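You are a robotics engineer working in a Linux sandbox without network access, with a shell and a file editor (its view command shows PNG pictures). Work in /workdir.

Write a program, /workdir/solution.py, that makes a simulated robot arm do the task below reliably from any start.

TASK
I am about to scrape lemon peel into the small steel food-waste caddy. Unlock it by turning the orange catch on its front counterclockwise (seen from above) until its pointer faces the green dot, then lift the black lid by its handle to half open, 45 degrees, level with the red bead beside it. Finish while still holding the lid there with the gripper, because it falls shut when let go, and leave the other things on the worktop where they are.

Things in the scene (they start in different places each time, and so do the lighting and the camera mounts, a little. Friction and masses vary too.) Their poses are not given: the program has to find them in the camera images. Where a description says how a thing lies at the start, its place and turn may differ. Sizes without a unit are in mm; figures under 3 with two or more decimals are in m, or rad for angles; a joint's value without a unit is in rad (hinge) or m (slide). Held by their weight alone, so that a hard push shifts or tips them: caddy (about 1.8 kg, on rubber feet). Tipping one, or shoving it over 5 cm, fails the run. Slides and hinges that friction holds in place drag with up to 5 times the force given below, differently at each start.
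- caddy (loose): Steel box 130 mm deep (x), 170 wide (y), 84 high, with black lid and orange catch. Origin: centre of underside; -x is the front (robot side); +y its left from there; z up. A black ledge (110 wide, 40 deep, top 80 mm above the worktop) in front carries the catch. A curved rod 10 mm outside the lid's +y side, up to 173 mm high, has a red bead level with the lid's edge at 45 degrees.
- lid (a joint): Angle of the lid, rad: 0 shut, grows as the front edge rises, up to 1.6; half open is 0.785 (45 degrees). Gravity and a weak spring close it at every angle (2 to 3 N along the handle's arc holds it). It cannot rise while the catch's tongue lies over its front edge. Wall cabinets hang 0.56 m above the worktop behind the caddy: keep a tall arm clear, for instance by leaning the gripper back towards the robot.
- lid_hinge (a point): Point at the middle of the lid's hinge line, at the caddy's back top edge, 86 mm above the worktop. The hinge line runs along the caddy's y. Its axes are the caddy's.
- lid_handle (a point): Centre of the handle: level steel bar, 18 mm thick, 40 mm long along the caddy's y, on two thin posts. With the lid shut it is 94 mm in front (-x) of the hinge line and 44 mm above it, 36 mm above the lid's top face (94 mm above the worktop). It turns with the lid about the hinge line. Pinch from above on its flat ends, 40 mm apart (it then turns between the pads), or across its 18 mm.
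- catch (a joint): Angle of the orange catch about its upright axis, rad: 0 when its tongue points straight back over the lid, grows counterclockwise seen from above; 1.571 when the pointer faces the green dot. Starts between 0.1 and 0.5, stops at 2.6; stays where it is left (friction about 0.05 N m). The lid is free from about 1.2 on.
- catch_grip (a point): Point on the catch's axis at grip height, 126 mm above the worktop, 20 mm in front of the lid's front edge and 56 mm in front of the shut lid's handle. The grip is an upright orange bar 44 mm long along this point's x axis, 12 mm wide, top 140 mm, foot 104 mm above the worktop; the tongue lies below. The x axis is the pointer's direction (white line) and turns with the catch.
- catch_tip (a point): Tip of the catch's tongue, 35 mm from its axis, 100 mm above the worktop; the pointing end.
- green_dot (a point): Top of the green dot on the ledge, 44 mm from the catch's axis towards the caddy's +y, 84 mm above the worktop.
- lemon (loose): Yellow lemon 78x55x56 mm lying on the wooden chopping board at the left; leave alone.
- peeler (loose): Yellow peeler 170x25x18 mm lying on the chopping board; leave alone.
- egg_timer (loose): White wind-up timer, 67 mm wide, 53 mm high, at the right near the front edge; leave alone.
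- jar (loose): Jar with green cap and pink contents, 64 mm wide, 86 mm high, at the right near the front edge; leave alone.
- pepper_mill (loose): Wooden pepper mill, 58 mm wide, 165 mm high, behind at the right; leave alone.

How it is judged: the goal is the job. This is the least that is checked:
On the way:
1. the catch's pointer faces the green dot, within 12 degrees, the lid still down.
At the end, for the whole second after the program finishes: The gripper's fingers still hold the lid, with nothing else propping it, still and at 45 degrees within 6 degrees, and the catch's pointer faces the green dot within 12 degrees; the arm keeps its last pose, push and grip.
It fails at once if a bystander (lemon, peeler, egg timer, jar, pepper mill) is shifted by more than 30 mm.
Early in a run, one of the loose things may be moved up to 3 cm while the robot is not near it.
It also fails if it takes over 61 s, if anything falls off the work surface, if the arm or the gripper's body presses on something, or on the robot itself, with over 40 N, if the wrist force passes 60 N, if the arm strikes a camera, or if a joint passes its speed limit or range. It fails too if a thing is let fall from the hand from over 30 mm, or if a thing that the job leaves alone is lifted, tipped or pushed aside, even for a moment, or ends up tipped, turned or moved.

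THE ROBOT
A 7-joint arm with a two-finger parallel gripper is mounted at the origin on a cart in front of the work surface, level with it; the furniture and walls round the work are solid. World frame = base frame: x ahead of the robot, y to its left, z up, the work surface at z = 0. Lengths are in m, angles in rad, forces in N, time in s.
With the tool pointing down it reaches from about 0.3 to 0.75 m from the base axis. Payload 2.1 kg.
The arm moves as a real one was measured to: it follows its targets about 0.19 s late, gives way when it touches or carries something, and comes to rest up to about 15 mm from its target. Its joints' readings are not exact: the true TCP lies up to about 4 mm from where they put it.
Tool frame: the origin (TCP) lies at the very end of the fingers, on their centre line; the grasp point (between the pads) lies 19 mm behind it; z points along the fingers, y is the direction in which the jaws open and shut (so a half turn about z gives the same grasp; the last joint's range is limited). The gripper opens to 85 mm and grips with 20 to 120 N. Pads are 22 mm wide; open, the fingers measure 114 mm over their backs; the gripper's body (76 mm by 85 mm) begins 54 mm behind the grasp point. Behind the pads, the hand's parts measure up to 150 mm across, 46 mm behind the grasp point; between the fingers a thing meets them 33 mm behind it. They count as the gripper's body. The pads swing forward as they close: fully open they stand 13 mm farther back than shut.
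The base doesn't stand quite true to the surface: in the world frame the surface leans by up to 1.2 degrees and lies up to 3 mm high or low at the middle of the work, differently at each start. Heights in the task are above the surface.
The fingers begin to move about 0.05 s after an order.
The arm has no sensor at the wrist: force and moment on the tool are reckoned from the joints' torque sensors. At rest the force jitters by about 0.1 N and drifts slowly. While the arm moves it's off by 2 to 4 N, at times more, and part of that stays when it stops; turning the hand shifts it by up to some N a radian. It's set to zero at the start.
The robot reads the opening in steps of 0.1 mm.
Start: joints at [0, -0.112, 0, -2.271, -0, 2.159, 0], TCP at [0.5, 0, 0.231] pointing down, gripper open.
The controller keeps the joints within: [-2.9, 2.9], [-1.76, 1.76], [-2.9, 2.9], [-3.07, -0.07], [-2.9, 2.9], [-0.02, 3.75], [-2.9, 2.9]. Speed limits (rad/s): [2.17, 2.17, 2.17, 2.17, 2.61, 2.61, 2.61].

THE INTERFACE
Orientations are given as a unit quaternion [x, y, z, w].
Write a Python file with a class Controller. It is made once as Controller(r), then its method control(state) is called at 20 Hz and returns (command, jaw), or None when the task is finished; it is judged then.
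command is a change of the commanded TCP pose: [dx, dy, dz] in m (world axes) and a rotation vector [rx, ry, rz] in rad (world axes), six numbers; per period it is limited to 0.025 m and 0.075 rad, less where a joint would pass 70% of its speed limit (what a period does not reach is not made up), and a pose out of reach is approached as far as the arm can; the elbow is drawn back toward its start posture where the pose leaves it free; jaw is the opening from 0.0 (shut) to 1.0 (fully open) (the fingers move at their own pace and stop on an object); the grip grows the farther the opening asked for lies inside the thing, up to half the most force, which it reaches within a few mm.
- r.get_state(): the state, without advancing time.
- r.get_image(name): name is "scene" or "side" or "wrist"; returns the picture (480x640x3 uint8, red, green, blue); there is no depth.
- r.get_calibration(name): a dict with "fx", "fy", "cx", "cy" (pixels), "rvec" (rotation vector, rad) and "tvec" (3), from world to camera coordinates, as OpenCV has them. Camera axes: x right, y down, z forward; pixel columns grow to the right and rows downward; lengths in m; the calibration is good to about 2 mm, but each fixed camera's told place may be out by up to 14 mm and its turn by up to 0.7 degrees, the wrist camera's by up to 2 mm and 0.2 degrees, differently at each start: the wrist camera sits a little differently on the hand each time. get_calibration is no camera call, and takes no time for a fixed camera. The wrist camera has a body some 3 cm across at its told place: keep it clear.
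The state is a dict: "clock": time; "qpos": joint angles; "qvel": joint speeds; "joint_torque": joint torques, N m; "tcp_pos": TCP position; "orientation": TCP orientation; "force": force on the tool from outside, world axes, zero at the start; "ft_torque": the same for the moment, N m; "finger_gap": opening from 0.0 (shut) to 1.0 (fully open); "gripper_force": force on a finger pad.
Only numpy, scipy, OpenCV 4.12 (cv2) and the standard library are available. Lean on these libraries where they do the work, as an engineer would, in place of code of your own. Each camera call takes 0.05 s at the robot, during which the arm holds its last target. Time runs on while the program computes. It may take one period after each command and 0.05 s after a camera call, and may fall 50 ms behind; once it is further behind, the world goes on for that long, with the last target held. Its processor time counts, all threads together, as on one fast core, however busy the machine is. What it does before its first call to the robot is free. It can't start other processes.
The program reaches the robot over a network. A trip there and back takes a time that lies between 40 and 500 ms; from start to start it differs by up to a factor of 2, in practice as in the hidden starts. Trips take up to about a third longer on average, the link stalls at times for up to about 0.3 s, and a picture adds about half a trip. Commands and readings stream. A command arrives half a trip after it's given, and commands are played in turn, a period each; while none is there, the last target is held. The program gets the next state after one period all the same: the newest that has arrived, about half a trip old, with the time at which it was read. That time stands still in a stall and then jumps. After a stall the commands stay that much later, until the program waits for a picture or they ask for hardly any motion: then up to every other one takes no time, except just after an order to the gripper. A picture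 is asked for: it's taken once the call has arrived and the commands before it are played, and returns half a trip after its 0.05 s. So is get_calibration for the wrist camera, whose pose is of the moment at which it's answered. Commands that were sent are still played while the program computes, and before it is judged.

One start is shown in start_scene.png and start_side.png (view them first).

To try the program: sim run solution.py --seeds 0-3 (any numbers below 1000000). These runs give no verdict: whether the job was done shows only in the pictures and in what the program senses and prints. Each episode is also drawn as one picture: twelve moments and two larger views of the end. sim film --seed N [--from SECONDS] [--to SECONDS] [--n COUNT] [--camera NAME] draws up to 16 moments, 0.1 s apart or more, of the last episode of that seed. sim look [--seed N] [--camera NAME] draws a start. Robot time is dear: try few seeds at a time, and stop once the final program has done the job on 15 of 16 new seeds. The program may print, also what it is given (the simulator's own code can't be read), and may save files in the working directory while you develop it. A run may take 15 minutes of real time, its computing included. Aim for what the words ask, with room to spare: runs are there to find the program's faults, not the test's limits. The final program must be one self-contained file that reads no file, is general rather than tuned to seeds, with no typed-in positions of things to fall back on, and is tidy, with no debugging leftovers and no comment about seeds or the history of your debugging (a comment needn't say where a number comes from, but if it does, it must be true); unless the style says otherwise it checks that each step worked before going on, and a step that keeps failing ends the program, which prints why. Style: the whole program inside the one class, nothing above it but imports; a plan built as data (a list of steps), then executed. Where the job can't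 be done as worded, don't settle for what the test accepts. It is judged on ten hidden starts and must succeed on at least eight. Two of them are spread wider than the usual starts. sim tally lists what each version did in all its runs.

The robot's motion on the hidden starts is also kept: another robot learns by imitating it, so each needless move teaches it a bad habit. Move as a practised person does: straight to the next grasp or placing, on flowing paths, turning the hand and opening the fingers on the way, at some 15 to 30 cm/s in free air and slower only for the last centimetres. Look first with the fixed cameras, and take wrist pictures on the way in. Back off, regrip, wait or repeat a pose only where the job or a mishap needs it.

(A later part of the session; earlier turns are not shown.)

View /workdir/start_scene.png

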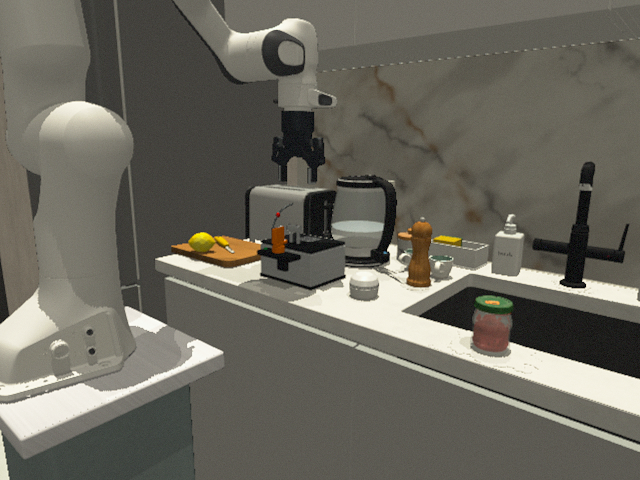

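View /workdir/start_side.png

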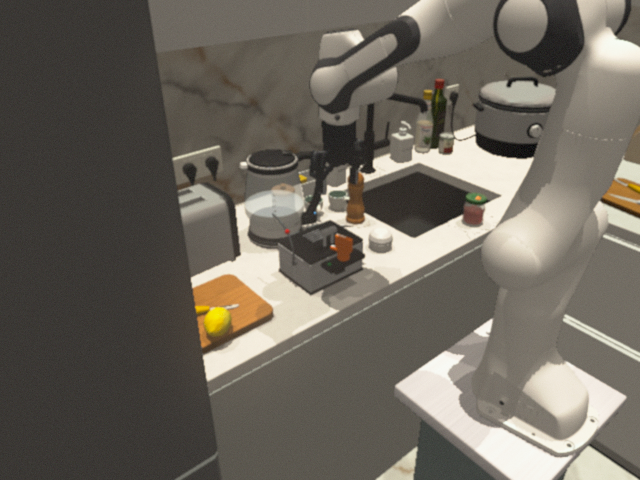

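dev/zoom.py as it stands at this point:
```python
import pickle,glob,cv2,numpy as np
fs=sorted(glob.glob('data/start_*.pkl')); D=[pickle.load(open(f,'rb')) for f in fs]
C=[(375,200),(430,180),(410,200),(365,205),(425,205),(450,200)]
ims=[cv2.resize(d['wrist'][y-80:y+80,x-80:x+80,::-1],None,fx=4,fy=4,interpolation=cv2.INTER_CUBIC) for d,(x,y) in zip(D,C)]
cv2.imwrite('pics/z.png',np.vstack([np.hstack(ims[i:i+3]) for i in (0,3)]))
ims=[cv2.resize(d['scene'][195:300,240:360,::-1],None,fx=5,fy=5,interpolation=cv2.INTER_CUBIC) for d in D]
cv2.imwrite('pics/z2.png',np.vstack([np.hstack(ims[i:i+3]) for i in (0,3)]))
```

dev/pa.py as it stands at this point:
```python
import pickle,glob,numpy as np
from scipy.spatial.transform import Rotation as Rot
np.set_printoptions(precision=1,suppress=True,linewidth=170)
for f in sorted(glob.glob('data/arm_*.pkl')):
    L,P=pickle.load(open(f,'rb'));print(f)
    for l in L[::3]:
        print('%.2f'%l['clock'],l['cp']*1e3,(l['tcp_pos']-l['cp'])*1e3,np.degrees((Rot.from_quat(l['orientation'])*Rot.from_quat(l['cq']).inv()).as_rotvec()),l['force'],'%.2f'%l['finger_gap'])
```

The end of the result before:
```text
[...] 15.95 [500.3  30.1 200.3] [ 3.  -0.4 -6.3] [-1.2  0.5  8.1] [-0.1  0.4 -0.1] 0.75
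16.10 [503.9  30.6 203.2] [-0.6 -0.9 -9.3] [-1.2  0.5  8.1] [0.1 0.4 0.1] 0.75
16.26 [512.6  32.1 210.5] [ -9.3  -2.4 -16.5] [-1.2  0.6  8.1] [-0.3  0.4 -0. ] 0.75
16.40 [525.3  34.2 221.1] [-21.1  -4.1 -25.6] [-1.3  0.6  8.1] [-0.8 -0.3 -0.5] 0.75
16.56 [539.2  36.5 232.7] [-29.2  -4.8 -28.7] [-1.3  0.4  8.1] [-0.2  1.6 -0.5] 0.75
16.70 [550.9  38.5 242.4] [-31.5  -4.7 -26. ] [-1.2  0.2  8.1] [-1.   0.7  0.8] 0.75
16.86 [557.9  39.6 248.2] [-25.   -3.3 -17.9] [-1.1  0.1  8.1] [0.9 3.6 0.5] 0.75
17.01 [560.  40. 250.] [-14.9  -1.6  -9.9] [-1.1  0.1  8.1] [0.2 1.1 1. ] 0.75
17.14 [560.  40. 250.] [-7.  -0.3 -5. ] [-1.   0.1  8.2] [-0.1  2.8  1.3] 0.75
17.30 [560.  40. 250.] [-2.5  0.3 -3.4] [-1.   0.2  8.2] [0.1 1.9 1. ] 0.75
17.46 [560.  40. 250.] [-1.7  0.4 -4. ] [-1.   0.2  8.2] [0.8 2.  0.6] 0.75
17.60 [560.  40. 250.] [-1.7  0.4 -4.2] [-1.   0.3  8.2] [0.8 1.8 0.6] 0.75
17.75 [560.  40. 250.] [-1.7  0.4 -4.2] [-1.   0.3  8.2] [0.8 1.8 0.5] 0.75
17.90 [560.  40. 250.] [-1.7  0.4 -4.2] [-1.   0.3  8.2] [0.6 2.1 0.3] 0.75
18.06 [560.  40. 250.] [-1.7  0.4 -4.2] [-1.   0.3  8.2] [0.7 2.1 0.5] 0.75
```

```bash
cd /workdir; cat > solution.py <<'E'
import itertools

import cv2
import numpy as np
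from scipy.ndimage import map_coordinates
from scipy.optimize import least_squares
from scipy.signal.windows import tukey
from scipy.spatial.transform import Rotation


class Controller:
    """Turns the caddy's catch to the green dot, then holds its lid half open.

    A caddy pose is [x, y, z, roll, pitch, yaw, catch angle]. Its frame has the caddy's
    axes and its origin on the worktop below the catch's axis.
    A hand pose is [x, y, z, yaw, lean]: the TCP, the turn about the vertical, and the
    lean of the hand back from the vertical.
    """

    # The caddy, in its frame.
    CATCH_GRIP = np.array([0.0, 0.0, 0.126])
    CATCH_MIDDLE = np.array([0.0, 0.0, 0.112])
    HANDLE = np.array([0.056, 0.0, 0.130])
    HINGE = np.array([0.150, 0.0, 0.086])
    DOT = np.array([0.0, 0.044, 0.084])
    BEAD = np.array([0.092, 0.095, 0.149])
    CATCH_OPEN = np.pi / 2
    LID_OPEN = np.pi / 4

    # The robot.
    PERIOD = 0.05
    STROKE = 0.085
    MAX_SHIFT, MAX_TURN = 0.024, 0.073      # per period
    TURN_SPEED = 1.35
    RAMP = 0.3                              # time to speed up or slow down
    HOVER = 0.172                           # TCP height that clears catch and handle
    FORCE_LIMIT = 25.0
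    # Joint friction leaves the hand short of its target; these are added to make up for it.
    DESCENT_LEAD = np.array([0.0025, 0.0, 0.0015, 0.0, 0.017])
    LIFT_LEAD = np.array([0.005, 0.0, 0.006, 0.0, 0.0])
    TURN_LEAD = 0.025
    REST_BAND = np.array([0.008, 0.004, 0.008, 0.03, 0.04])

    TRIES = 3
    TIME_LIMIT = 57.0

    class Failed(Exception):
        """A step did not do what it should."""

    def __init__(self, r):
        self.r = r
        self.parts = self.caddy_parts()
        self.caddy = None
        self.grasp = None
        self.state = r.get_state()
        self.target = self.hand()
        self.target_rotation = Rotation.from_quat(self.state["orientation"])
        self.target_position = self.target[:3].copy()
        self.offset = np.zeros(5)
        self.opening = self.STROKE

        catch = dict(point=self.CATCH_GRIP, turns=True, width=0.012, depth=0.017,
                     lean=0.0, opening=0.044, squeeze=0.008)
        handle = dict(point=self.HANDLE, turns=False, width=0.040, depth=0.019,
                      lean=0.28, opening=0.066, squeeze=0.002)
        self.plan = [
            dict(name="find the caddy", do=self.survey, args=(), back_to="find the caddy"),
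            dict(name="reach for the catch", do=self.reach, args=(catch,), back_to="find the caddy"),
            dict(name="grip the catch", do=self.grip, args=(catch,), back_to="reach for the catch"),
            dict(name="turn the catch", do=self.turn, args=(catch,), back_to="reach for the catch"),
            dict(name="reach for the handle", do=self.reach, args=(handle,), back_to="find the caddy"),
            dict(name="confirm the catch", do=self.confirm_catch, args=(), back_to="reach for the catch"),
            dict(name="grip the handle", do=self.grip, args=(handle,), back_to="reach for the handle"),
            dict(name="lift the lid", do=self.lift, args=(handle,), back_to="reach for the handle"),
        ]
        self.commands = self.execute()

    def control(self, state):
        self.state = state
        return next(self.commands, None)

    def execute(self):
        """Runs the plan. A step yields commands and raises Failed if its check does not hold."""
        names = [step["name"] for step in self.plan]
        failures = dict.fromkeys(names, 0)
        index = 0
        while index < len(self.plan):
            step = self.plan[index]
            try:
                yield from step["do"](*step["args"]) or ()
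                index += 1
            except self.Failed as reason:
                failures[step["name"]] += 1
                print(f"Could not {step['name']}: {reason}.")
                if failures[step["name"]] >= self.TRIES or self.state["clock"] > self.TIME_LIMIT - 12:
                    print("Giving up: out of tries or time.")
                    return
                index = names.index(step["back_to"])
        print("Done: the catch faces the dot and the lid is held half open.")

    # ------------------------------------------------------------------ steps

    def survey(self):
        """Finds the caddy with the fixed cameras and measures it with the wrist camera."""
        rough = self.locate()
        if rough is not None:
            self.caddy = rough
        if self.look():
            return
        self.require(self.caddy is not None, "no camera shows it")
        yield from self.travel(np.r_[self.place(self.caddy, [0.04, 0.0, 0.23]), self.caddy[5], 0.0],
                               self.STROKE)
        self.require(self.look(), "the wrist camera does not show it")

    def reach(self, part):
        """Brings the open hand above a part and measures the caddy again from there."""
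        goal = self.grasp_pose(part)
        goal[:3] -= self.tool_axis(goal) * (self.HOVER + self.caddy[2] - goal[2]) / np.cos(goal[4])
        yield from self.travel(goal, part["opening"])
        self.require(self.look(), "the wrist camera does not show the caddy")

    def grip(self, part):
        """Comes down over a part and closes the fingers on it."""
        goal = self.grasp_pose(part)
        move = goal + self.DESCENT_LEAD - self.target
        down = np.r_[self.tool_axis(goal) * move[2] / self.tool_axis(goal)[2], 0.0, 0.0]
        across = move - down
        delay = max(0.0, self.duration(across, 0.15) - 0.45)
        yield from self.glide([(0.0, across, 0.15), (delay, down, 0.15)], guarded=True)
        yield from self.wait(lambda: np.linalg.norm((self.hand() - goal)[:3]) < 0.012, 1.0)
        self.opening = part["width"] - part["squeeze"]
        yield from self.wait(lambda: self.holds(part) and self.still(), 1.5)
        self.require(self.holds(part), f"the fingers stand {1e3 * self.gap():.0f} mm apart")
        miss = np.linalg.norm((self.hand() - goal)[:3])
        self.require(miss < 0.009, f"the hand is {1e3 * miss:.0f} mm off")
        self.grasp = self.hand()

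    def turn(self, part):
        """Turns the gripped catch about its own axis until it points at the dot."""
        axis = self.place(self.caddy, self.CATCH_GRIP)
        start, arm = self.target.copy(), np.r_[(self.grasp[:2] - axis[:2]), 0.0]
        heading = self.caddy[5] + self.CATCH_OPEN
        angle = heading - start[3]
        angle += np.sign(angle) * self.TURN_LEAD
        for share in self.profile(abs(angle) / self.TURN_SPEED + self.RAMP):
            swing = Rotation.from_rotvec([0.0, 0.0, share * angle]).apply(arm) - arm
            yield self.command(start + np.r_[swing, share * angle, 0.0])
            self.guard()
        yield from self.wait(lambda: abs(self.hand()[3] - heading) < 0.035, 1.2)
        self.caddy[6] = self.hand()[3] - self.caddy[5]
        self.require(self.holds(part), "it slipped from the fingers")
        self.confirm_catch()

    def confirm_catch(self):
        error = np.degrees(self.caddy[6] - self.CATCH_OPEN)
        self.require(abs(error) < 7.0, f"it points {error:.0f} degrees off the dot")

    def lift(self, part):
        """Carries the handle along its arc; the bar turns between the pads."""
        start = self.target.copy()

        def along(angle):
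            shift = self.handle_at(angle) - self.handle_at(0.0)
            return start + np.r_[shift, 0.0, 0.0] + self.LIFT_LEAD * min(1.0, angle / 0.25)

        angle = 0.0
        for share in self.profile(1.3):
            angle = share * self.LID_OPEN
            yield self.command(along(angle))
        yield from self.wait(lambda: False, 1.5)
        print("lid", np.degrees(self.lid_angle()))

    # ----------------------------------------------------------------- checks

    def require(self, condition, reason):
        if not condition:
            raise self.Failed(reason)

    def guard(self):
        force = np.linalg.norm(self.state["force"])
        self.require(force < self.FORCE_LIMIT, f"the hand meets {force:.0f} N")

    def gap(self):
        return self.state["finger_gap"] * self.STROKE

    def holds(self, part):
        return abs(self.gap() - part["width"]) < 0.004 and self.state["gripper_force"] > 8.0

    def still(self):
        return np.abs(self.state["qvel"]).max() < 0.06

    def lid_angle(self):
        """The lid's angle from how far the hand has carried the handle."""
        handle = self.handle_at(0.0) + (self.hand() - self.grasp)[:3]
        now = self.tilt(self.caddy).T @ (handle - self.caddy[:3]) - self.HINGE
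        shut = self.HANDLE - self.HINGE
        return np.arctan2(now[2], -now[0]) - np.arctan2(shut[2], -shut[0])

    # ----------------------------------------------------------------- motion

    def hand(self):
        """The measured hand pose."""
        level = Rotation.from_quat(self.state["orientation"]) * Rotation.from_quat([1, 0, 0, 0])
        yaw, pitch, _ = level.as_euler("ZYX")
        return np.r_[self.state["tcp_pos"], yaw, -pitch]

    @staticmethod
    def orientation(pose):
        return Rotation.from_euler("ZYX", [pose[3], -pose[4], np.pi])

    def tool_axis(self, pose):
        return self.orientation(pose).apply([0.0, 0.0, 1.0])

    def grasp_pose(self, part):
        yaw = self.caddy[5] + part["turns"] * self.caddy[6]
        pose = np.r_[self.place(self.caddy, part["point"]), yaw, part["lean"]]
        pose[:3] += part["depth"] * self.tool_axis(pose)
        return pose

    def handle_at(self, angle):
        swung = Rotation.from_rotvec([0.0, angle, 0.0]).apply(self.HANDLE - self.HINGE)
        return self.place(self.caddy, self.HINGE + swung)

    def command(self, pose):
        """The command that takes the arm's target towards a hand pose."""
        self.target = np.array(pose)
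        pose = self.target + self.offset
        shift = pose[:3] - self.target_position
        turn = (self.orientation(pose) * self.target_rotation.inv()).as_rotvec()
        shift *= self.MAX_SHIFT / max(np.linalg.norm(shift), self.MAX_SHIFT)
        turn *= self.MAX_TURN / max(np.linalg.norm(turn), self.MAX_TURN)
        self.target_position += shift
        self.target_rotation = Rotation.from_rotvec(turn) * self.target_rotation
        return np.r_[shift, turn], self.opening / self.STROKE

    def profile(self, duration):
        """The share of a smooth move that is done after each period."""
        speed = tukey(int(np.ceil(duration / self.PERIOD)) + 1, min(1.0, 2 * self.RAMP / duration))[1:-1]
        return np.cumsum(speed) / speed.sum()

    def duration(self, move, speed):
        return self.RAMP + max(np.linalg.norm(move[:3]) / speed,
                               np.linalg.norm(move[3:]) / self.TURN_SPEED, 0.05)

    def glide(self, moves, opening=None, guarded=False):
        """Plays overlapping moves (delay, change of hand pose, speed) as one flowing path.

        The fingers go to the given opening when the last move begins.
        """
        start = self.target.copy()
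        delays = [round(delay / self.PERIOD) for delay, _, _ in moves]
        shares = [np.r_[np.zeros(delay), self.profile(self.duration(move, speed))]
                  for delay, (_, move, speed) in zip(delays, moves)]
        for k in range(max(map(len, shares))):
            if opening is not None and k >= delays[-1]:
                self.opening = opening
            yield self.command(start + sum(share[min(k, len(share) - 1)] * move
                                           for share, (_, move, _) in zip(shares, moves)))
            if guarded:
                self.guard()

    def wait(self, condition, limit):
        for _ in range(round(limit / self.PERIOD)):
            if condition():
                return
            yield self.command(self.target)

    def travel(self, goal, opening):
        """Goes to a pose above the caddy; a hand that is low first lets go and rises."""
        moves = [(0.0, goal - self.target, 0.22)]
        if self.target[2] < self.HOVER - 0.015:
            self.opening = min(self.gap() + 0.022, self.STROKE)
            yield from self.wait(lambda: self.gap() > self.opening - 0.014, 1.0)
            rise = np.r_[0.0, 0.0, goal[2] - self.target[2], 0.0, 0.0]
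            moves = [(0.0, rise, 0.22), (0.3, goal - self.target - rise, 0.22)]
        yield from self.glide(moves, opening)
        yield from self.wait(lambda: self.still() and np.all(abs(self.hand() - goal) < 2 * self.REST_BAND), 1.0)
        error = self.hand() - goal
        self.offset -= error - np.clip(error, -self.REST_BAND, self.REST_BAND)

    # ----------------------------------------------------------------- vision

    @staticmethod
    def caddy_parts():
        """Convex pieces as (corners, orange); the orange ones turn with the catch, the rest are black."""
        def box(x, y, z):
            return np.array(list(itertools.product(x, (-y, y), z)))

        hub = np.array([[0.015 * np.cos(a), 0.015 * np.sin(a), z]
                        for a in np.arange(16) * np.pi / 8 for z in (0.080, 0.096)])
        return [(box((-0.0197, 0.020), 0.0547, (0.072, 0.080)), False),     # ledge
                (box((0.0203, 0.150), 0.0848, (0.089, 0.094)), False),      # lid
                (hub, True),
                (box((-0.015, 0.035), 0.005, (0.096, 0.104)), True),        # tongue
                (box((-0.0215, 0.0215), 0.006, (0.104, 0.140)), True)]      # grip

    @staticmethod
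    def tilt(caddy):
        return Rotation.from_euler("ZYX", caddy[5:2:-1]).as_matrix()

    def place(self, caddy, points, turns=False):
        """Caddy points in the world; those marked as turning are fixed to the catch."""
        x, y, z = np.transpose(points)
        cos, sin = np.cos(caddy[6] * turns), np.sin(caddy[6] * turns)
        return np.transpose([cos * x - sin * y, sin * x + cos * y, z]) @ self.tilt(caddy).T + caddy[:3]

    def camera(self, name):
        told = self.r.get_calibration(name)
        axes = Rotation.from_rotvec(told["rvec"]).as_matrix()
        return dict(focal=np.array([told["fx"], told["fy"]]), centre=np.array([told["cx"], told["cy"]]),
                    axes=axes, place=-axes.T @ told["tvec"])

    @staticmethod
    def project(camera, points):
        local = (points - camera["place"]) @ camera["axes"].T
        return local[..., :2] / local[..., 2:] * camera["focal"] + camera["centre"]

    @staticmethod
    def ray(camera, pixel):
        direction = camera["axes"].T @ np.append((pixel - camera["centre"]) / camera["focal"], 1.0)
        return direction / np.linalg.norm(direction)

    def at_height(self, camera, pixel, height):
        direction = self.ray(camera, pixel)
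        return camera["place"] + direction * (height - camera["place"][2]) / direction[2]

    @staticmethod
    def blobs(image, colour, smallest, largest):
        """The patches of a colour, as (centre, mask)."""
        hue, saturation, value = cv2.split(cv2.cvtColor(image, cv2.COLOR_RGB2HSV))
        if colour == "orange":
            mask = (hue >= 6) & (hue <= 19) & (saturation > 150) & (value > 60)
        elif colour == "green":
            mask = (hue >= 50) & (hue <= 85) & (saturation > 70) & (value > 50)
        else:
            mask = ((hue <= 4) | (hue >= 175)) & (saturation > 150) & (value > 70)
        size = 7 if smallest > 500 else 1
        mask = cv2.morphologyEx(mask.astype(np.uint8), cv2.MORPH_CLOSE, np.ones((size, size), np.uint8))
        count, labels, stats, centres = cv2.connectedComponentsWithStats(mask)
        return [(centres[i], labels == i) for i in range(1, count)
                if smallest <= stats[i, cv2.CC_STAT_AREA] <= largest]

    def locate(self):
        """A rough caddy pose from the catch and the bead as both fixed cameras see them, or None."""
        views = [(self.r.get_image(name), self.camera(name)) for name in ("scene", "side")]
        origins = np.array([camera["place"] for _, camera in views])

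        def triangulate(colour, smallest, largest, height):
            rays = [[self.ray(camera, centre) for centre, _ in self.blobs(image, colour, smallest, largest)]
                    for image, camera in views]
            for pair in map(np.array, itertools.product(*rays)):
                reach = np.linalg.lstsq(pair.T * [1, -1], origins[1] - origins[0], rcond=None)[0]
                ends = origins + reach[:, None] * pair
                misfit = np.abs(ends[:, 2] - height).max()
                if misfit < 0.035:
                    yield ends.mean(0), misfit

        found = []
        for (catch, a), (bead, b) in itertools.product(triangulate("orange", 100, 900, self.CATCH_MIDDLE[2]),
                                                       triangulate("red", 3, 60, self.BEAD[2])):
            span = (bead - catch)[:2]
            misfit = abs(np.linalg.norm(span) - np.linalg.norm(self.BEAD[:2]))
            yaw = np.arctan2(span[1], span[0]) - np.arctan2(self.BEAD[1], self.BEAD[0])
            if misfit < 0.025:
                found.append((misfit + a + b, np.r_[catch[:2], 0.0, 0.0, 0.0, yaw, 0.0]))
        return min(found, key=lambda entry: entry[0])[1] if found else None

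    def look(self):
        """Measures the caddy's pose in a wrist picture and says whether that worked."""
        image, camera = self.r.get_image("wrist"), self.camera("wrist")
        self.state = self.r.get_state()
        fingers = self.finger_outlines(camera)
        colour = image.astype(np.float32)
        channels = (cv2.cvtColor(colour, cv2.COLOR_RGB2GRAY),
                    100 - np.clip(colour[..., 0] - colour[..., 2], 0, 100))
        for guess in self.guesses(image, camera):
            caddy = self.fit(guess, camera, channels, fingers)
            if caddy is not None:
                self.caddy = caddy
                return True
        return False

    def finger_outlines(self, camera):
        half = self.gap() / 2
        corners = np.array([[x, y, z] for x in (-0.015, 0.015) for y, z in
                            ((half - 0.002, 0.002), (half + 0.016, 0.002), (half - 0.012, -0.06), (0.08, -0.06))])
        rotation = Rotation.from_quat(self.state["orientation"])
        return [cv2.convexHull(self.project(camera, rotation.apply(corners * [1, side, 1])
                                            + self.state["tcp_pos"]).astype(np.float32))
                for side in (-1, 1)]

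    def guesses(self, image, camera):
        """Starting poses for the fit: orange patches with a green dot beside them, then the last pose."""
        pairs = []
        for (dot, _), (centre, mask) in itertools.product(self.blobs(image, "green", 30, 900),
                                                          self.blobs(image, "orange", 600, 25000)):
            dot = self.at_height(camera, dot, self.DOT[2])
            axis = self.at_height(camera, centre, self.CATCH_MIDDLE[2])
            misfit = abs(np.linalg.norm((dot - axis)[:2]) - self.DOT[1])
            if misfit < 0.02:
                rank = misfit if self.caddy is None else misfit + np.linalg.norm((axis - self.caddy[:3])[:2])
                pairs.append((rank, dot, axis, mask))
        corners = np.vstack([points for points, orange in self.parts if orange])
        for _, dot, axis, mask in sorted(pairs, key=lambda entry: entry[0])[:2]:
            # Swing the model about the dot and turn its catch until it lies on the patch.
            outside = cv2.distanceTransform((~mask).astype(np.uint8), cv2.DIST_L2, 3)
            rough = np.arctan2(axis[0] - dot[0], dot[1] - axis[1])
            yaw, catch = (grid.reshape(-1, 1) for grid in
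                          np.meshgrid(rough + np.linspace(-0.36, 0.36, 25), np.linspace(0.0, 2.6, 33)))
            origin = complex(*dot[:2]) - 1j * self.DOT[1] * np.exp(1j * yaw)
            plan = origin + (corners[:, 0] + 1j * corners[:, 1]) * np.exp(1j * (yaw + catch))
            pixels = self.project(camera, np.stack(np.broadcast_arrays(plan.real, plan.imag, corners[:, 2]), -1))
            best = np.argmin((self.sample(outside, pixels) ** 2).sum(1))
            yield np.r_[origin[best].real, origin[best].imag, 0.0, 0.0, 0.0, yaw[best], catch[best]]
        if self.caddy is not None:
            yield self.caddy

    @staticmethod
    def sample(channel, pixels):
        return map_coordinates(channel, [pixels[..., 1], pixels[..., 0]], order=1, mode="nearest")

    def outline(self, caddy, camera, fingers):
        """Visible points on the parts' outlines: model points, outward image normals, orange flags."""
        hulls, points, normals, owners = [], [], [], []
        for owner, (corners, orange) in enumerate(self.parts):
            pixels = self.project(camera, self.place(caddy, corners, orange)).astype(np.float32)
            order = cv2.convexHull(pixels, returnPoints=False).ravel()
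            hulls.append(pixels[order])
            for a, b in zip(order, np.roll(order, -1)):
                side = pixels[b] - pixels[a]
                length = np.linalg.norm(side)
                margin, spacing = (4, 3) if orange else (7, 6)
                shares = np.arange(margin, length - margin, spacing) / length if len(corners) == 8 else [0.5]
                for share in shares:
                    points.append(corners[a] + share * (corners[b] - corners[a]))
                    normals.append([side[1] / length, -side[0] / length])
                    owners.append(owner)
        points, normals, owners = map(np.array, (points, normals, owners))
        covers = np.array([orange for _, orange in self.parts] + [True] * len(fingers))
        orange = covers[owners]
        pixels = self.project(camera, self.place(caddy, points, orange))
        seen = np.all((pixels > 15) & (pixels < [625, 420]), axis=1)
        for owner, hull in enumerate(hulls + fingers):
            for i in np.flatnonzero(seen & (owners != owner) & (~orange | covers[owner])):
                seen[i] = cv2.pointPolygonTest(hull, pixels[i].tolist(), True) < (-1.5 if orange[i] else -3)
        return points[seen], normals[seen], orange[seen]

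    def edges(self, channels, pixels, normals, orange, reach):
        """Looks along each normal for the end of the black or orange; gives pixels and found flags."""
        steps = np.arange(-reach - 2, reach + 2.1, 0.5)
        lines = pixels[:, None] + steps[:, None] * normals[:, None]
        level = np.where(orange[:, None], self.sample(channels[1], lines), self.sample(channels[0], lines))
        rise = level[:, 4:] - level[:, :-4]
        contrast = rise / np.where(orange[:, None], 130 - level[:, 4:], level[:, :-4] + 20)
        rows, best = np.arange(len(pixels)), np.argmax(contrast[:, 2:-2], axis=1) + 2
        near = best[:, None] + np.arange(-2, 3)
        weight = np.maximum(rise[rows[:, None], near], 1e-6)
        distance = (weight * steps[near + 2]).sum(1) / weight.sum(1)
        return pixels + distance[:, None] * normals, (rise[rows, best] > 18) & (contrast[rows, best] > 0.35)

    def fit(self, caddy, camera, channels, fingers):
        """Fits the model's outline to the picture's edges; None if they do not agree."""
        for reach in (12, 6, 3):
            points, normals, orange = self.outline(caddy, camera, fingers)
            if len(points) < 40:
                return None
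            pixels = self.project(camera, self.place(caddy, points, orange))
            edges, found = self.edges(channels, pixels, normals, orange, reach)

            def misfit(pose):
                across = ((self.project(camera, self.place(pose, points, orange)) - edges) * normals).sum(1)
                return np.r_[across * found, pose[2] / 0.006, pose[3:5] / 0.004]

            result = least_squares(misfit, caddy, loss="soft_l1" if reach > 6 else "cauchy",
                                   f_scale=reach / 4, x_scale=[0.001] * 3 + [0.01] * 4, max_nfev=12)
            caddy = result.x
        agrees = found & (np.abs(result.fun[:-3]) < 1.5)
        good = all(agrees[kind].sum() > max(8, 0.55 * kind.sum()) for kind in (orange, ~orange))
        return caddy if good and abs(caddy[2]) < 0.015 else None
E
cat > dev/wrap.py <<'E'


import pickle as _pk, time as _tm
np.set_printoptions(precision=4, suppress=True, linewidth=160)
_Base = Controller
class _Spy:
    def __init__(s, r): s.r = r; s.pics = []
    def get_state(s): return s.r.get_state()
    def get_image(s, n):
        im = s.r.get_image(n); s.pics.append(dict(name=n, im=im, state=s.r.get_state())); return im
    def get_calibration(s, n):
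        c = s.r.get_calibration(n)
        if s.pics and s.pics[-1]['name'] == n: s.pics[-1]['cal'] = c
        return c
class Controller(_Base):
    def __init__(s, r):
        s.log = []; s.step = ''
        super().__init__(_Spy(r))
        for st in s.plan:
            def mk(f, name):
                def g(*a):
                    s.step = name
                    yield from f(*a) or ()
                    if name.startswith('grip'): print(name, 't=%.2f' % s.state['clock'], 'miss', (s.hand() - s.grasp_pose(a[0])) * 1e3, 'gap %.1f F %.0f' % (s.gap() * 1e3, s.state['gripper_force']))
                return g
            st['do'] = mk(st['do'], st['name'])
    def locate(s):
        x = super().locate(); print('rough', x); return x
    def look(s, *a):
        t = _tm.process_time(); ok = super().look(*a); s.r.pics[-1]['caddy'] = None if s.caddy is None else s.caddy.copy()
        print('look t=%.2f' % s.state['clock'], ok, s.caddy, 'cpu %.2f' % (_tm.process_time() - t)); return ok
    def control(s, st):
        c = super().control(st)
        s.log.append(dict(st, target=s.target.copy(), opening=s.opening, step=s.step))
        if c is None:
            print('end t=%.2f' % st['clock'], 'lid(kin) %.1f' % np.degrees(s.lid_angle()) if s.grasp is not None else '')
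            for n in ('wrist', 'scene', 'side'): s.r.get_image(n); s.r.get_calibration(n)
            _pk.dump(dict(log=s.log, pics=s.r.pics, caddy=s.caddy, grasp=s.grasp), open('/workdir/data/run_%d.pkl' % _tm.time_ns(), 'wb'))
        return c
E
cat > dev/off.py <<'E'
import sys,pickle,glob,time,numpy as np
sys.path.insert(0,'.')
from solution import Controller
np.set_printoptions(precision=4, suppress=True, linewidth=160)
class R:
    def __init__(s,d): s.d=d
    def get_state(s): return s.d['state']
    def get_image(s,n): return s.d[n]
    def get_calibration(s,n): return s.d[n+'_cal']
for f in sorted(glob.glob('data/start_*.pkl')):
    c=Controller(R(pickle.load(open(f,'rb'))));t=time.process_time();c.caddy=c.locate();t1=time.process_time();print(c.caddy,c.look(),c.caddy,t1-t,time.process_time()-t1)
for f in sorted(glob.glob('data/arm_*.pkl')):
    for a,im,b,cal,e in pickle.load(open(f,'rb'))[1]:
        c=Controller(R(dict(state=e,wrist=im,wrist_cal=cal)));print(c.look(),c.caddy)
E
OMP_NUM_THREADS=1 python3 dev/off.py
```

```text
[0.4675 0.0152 0.     0.     0.     0.378  0.    ] True [0.4623 0.0078 0.0019 0.0007 0.0024 0.3919 0.1729] 0.4018277999999995 0.6093305540000005
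[ 0.4378  0.0686  0.      0.      0.     -0.1639  0.    ] True [ 0.4387  0.0608 -0.0037 -0.0005 -0.0056 -0.1489  0.4586] 0.029105715000000032 0.254762124
[0.4622 0.0418 0.     0.     0.     0.0882 0.    ] True [ 0.4611  0.0414  0.0006 -0.0078  0.0251  0.1083  0.4258] 0.025438675000000188 0.24748253100000017
[0.4793 0.025  0.     0.     0.     0.1591 0.    ] True [ 0.4719  0.0037 -0.0014  0.001   0.0034  0.1713  0.3294] 0.03251950999999931 0.22851057100000016
[0.4743 0.0636 0.     0.     0.     0.2132 0.    ] True [ 0.4787  0.051   0.0008 -0.0078  0.0211  0.2304  0.1476] 0.029012724000000212 0.22585570400000066
[ 0.4691  0.0855  0.      0.      0.     -0.3981  0.    ] True [ 0.465   0.0819 -0.002   0.0088  0.0077 -0.3772  0.1362] 0.035233219000000204 0.20532682599999852
True [0.4623 0.0078 0.0019 0.0007 0.0024 0.3919 0.1729]
True [0.4622 0.01   0.0022 0.0014 0.0093 0.3964 0.1767]
True [ 0.4668 -0.0065  0.0022  0.0001  0.0015  0.3928  0.1746]
True [ 0.4611  0.0414  0.0006 -0.0078  0.0251  0.1083  0.4258]
True [ 0.4622  0.0442  0.0014 -0.0012  0.0229  0.112   0.4626]
True [ 0.4865  0.0343  0.0003 -0.0086  0.0208  0.1105  0.4269]
```

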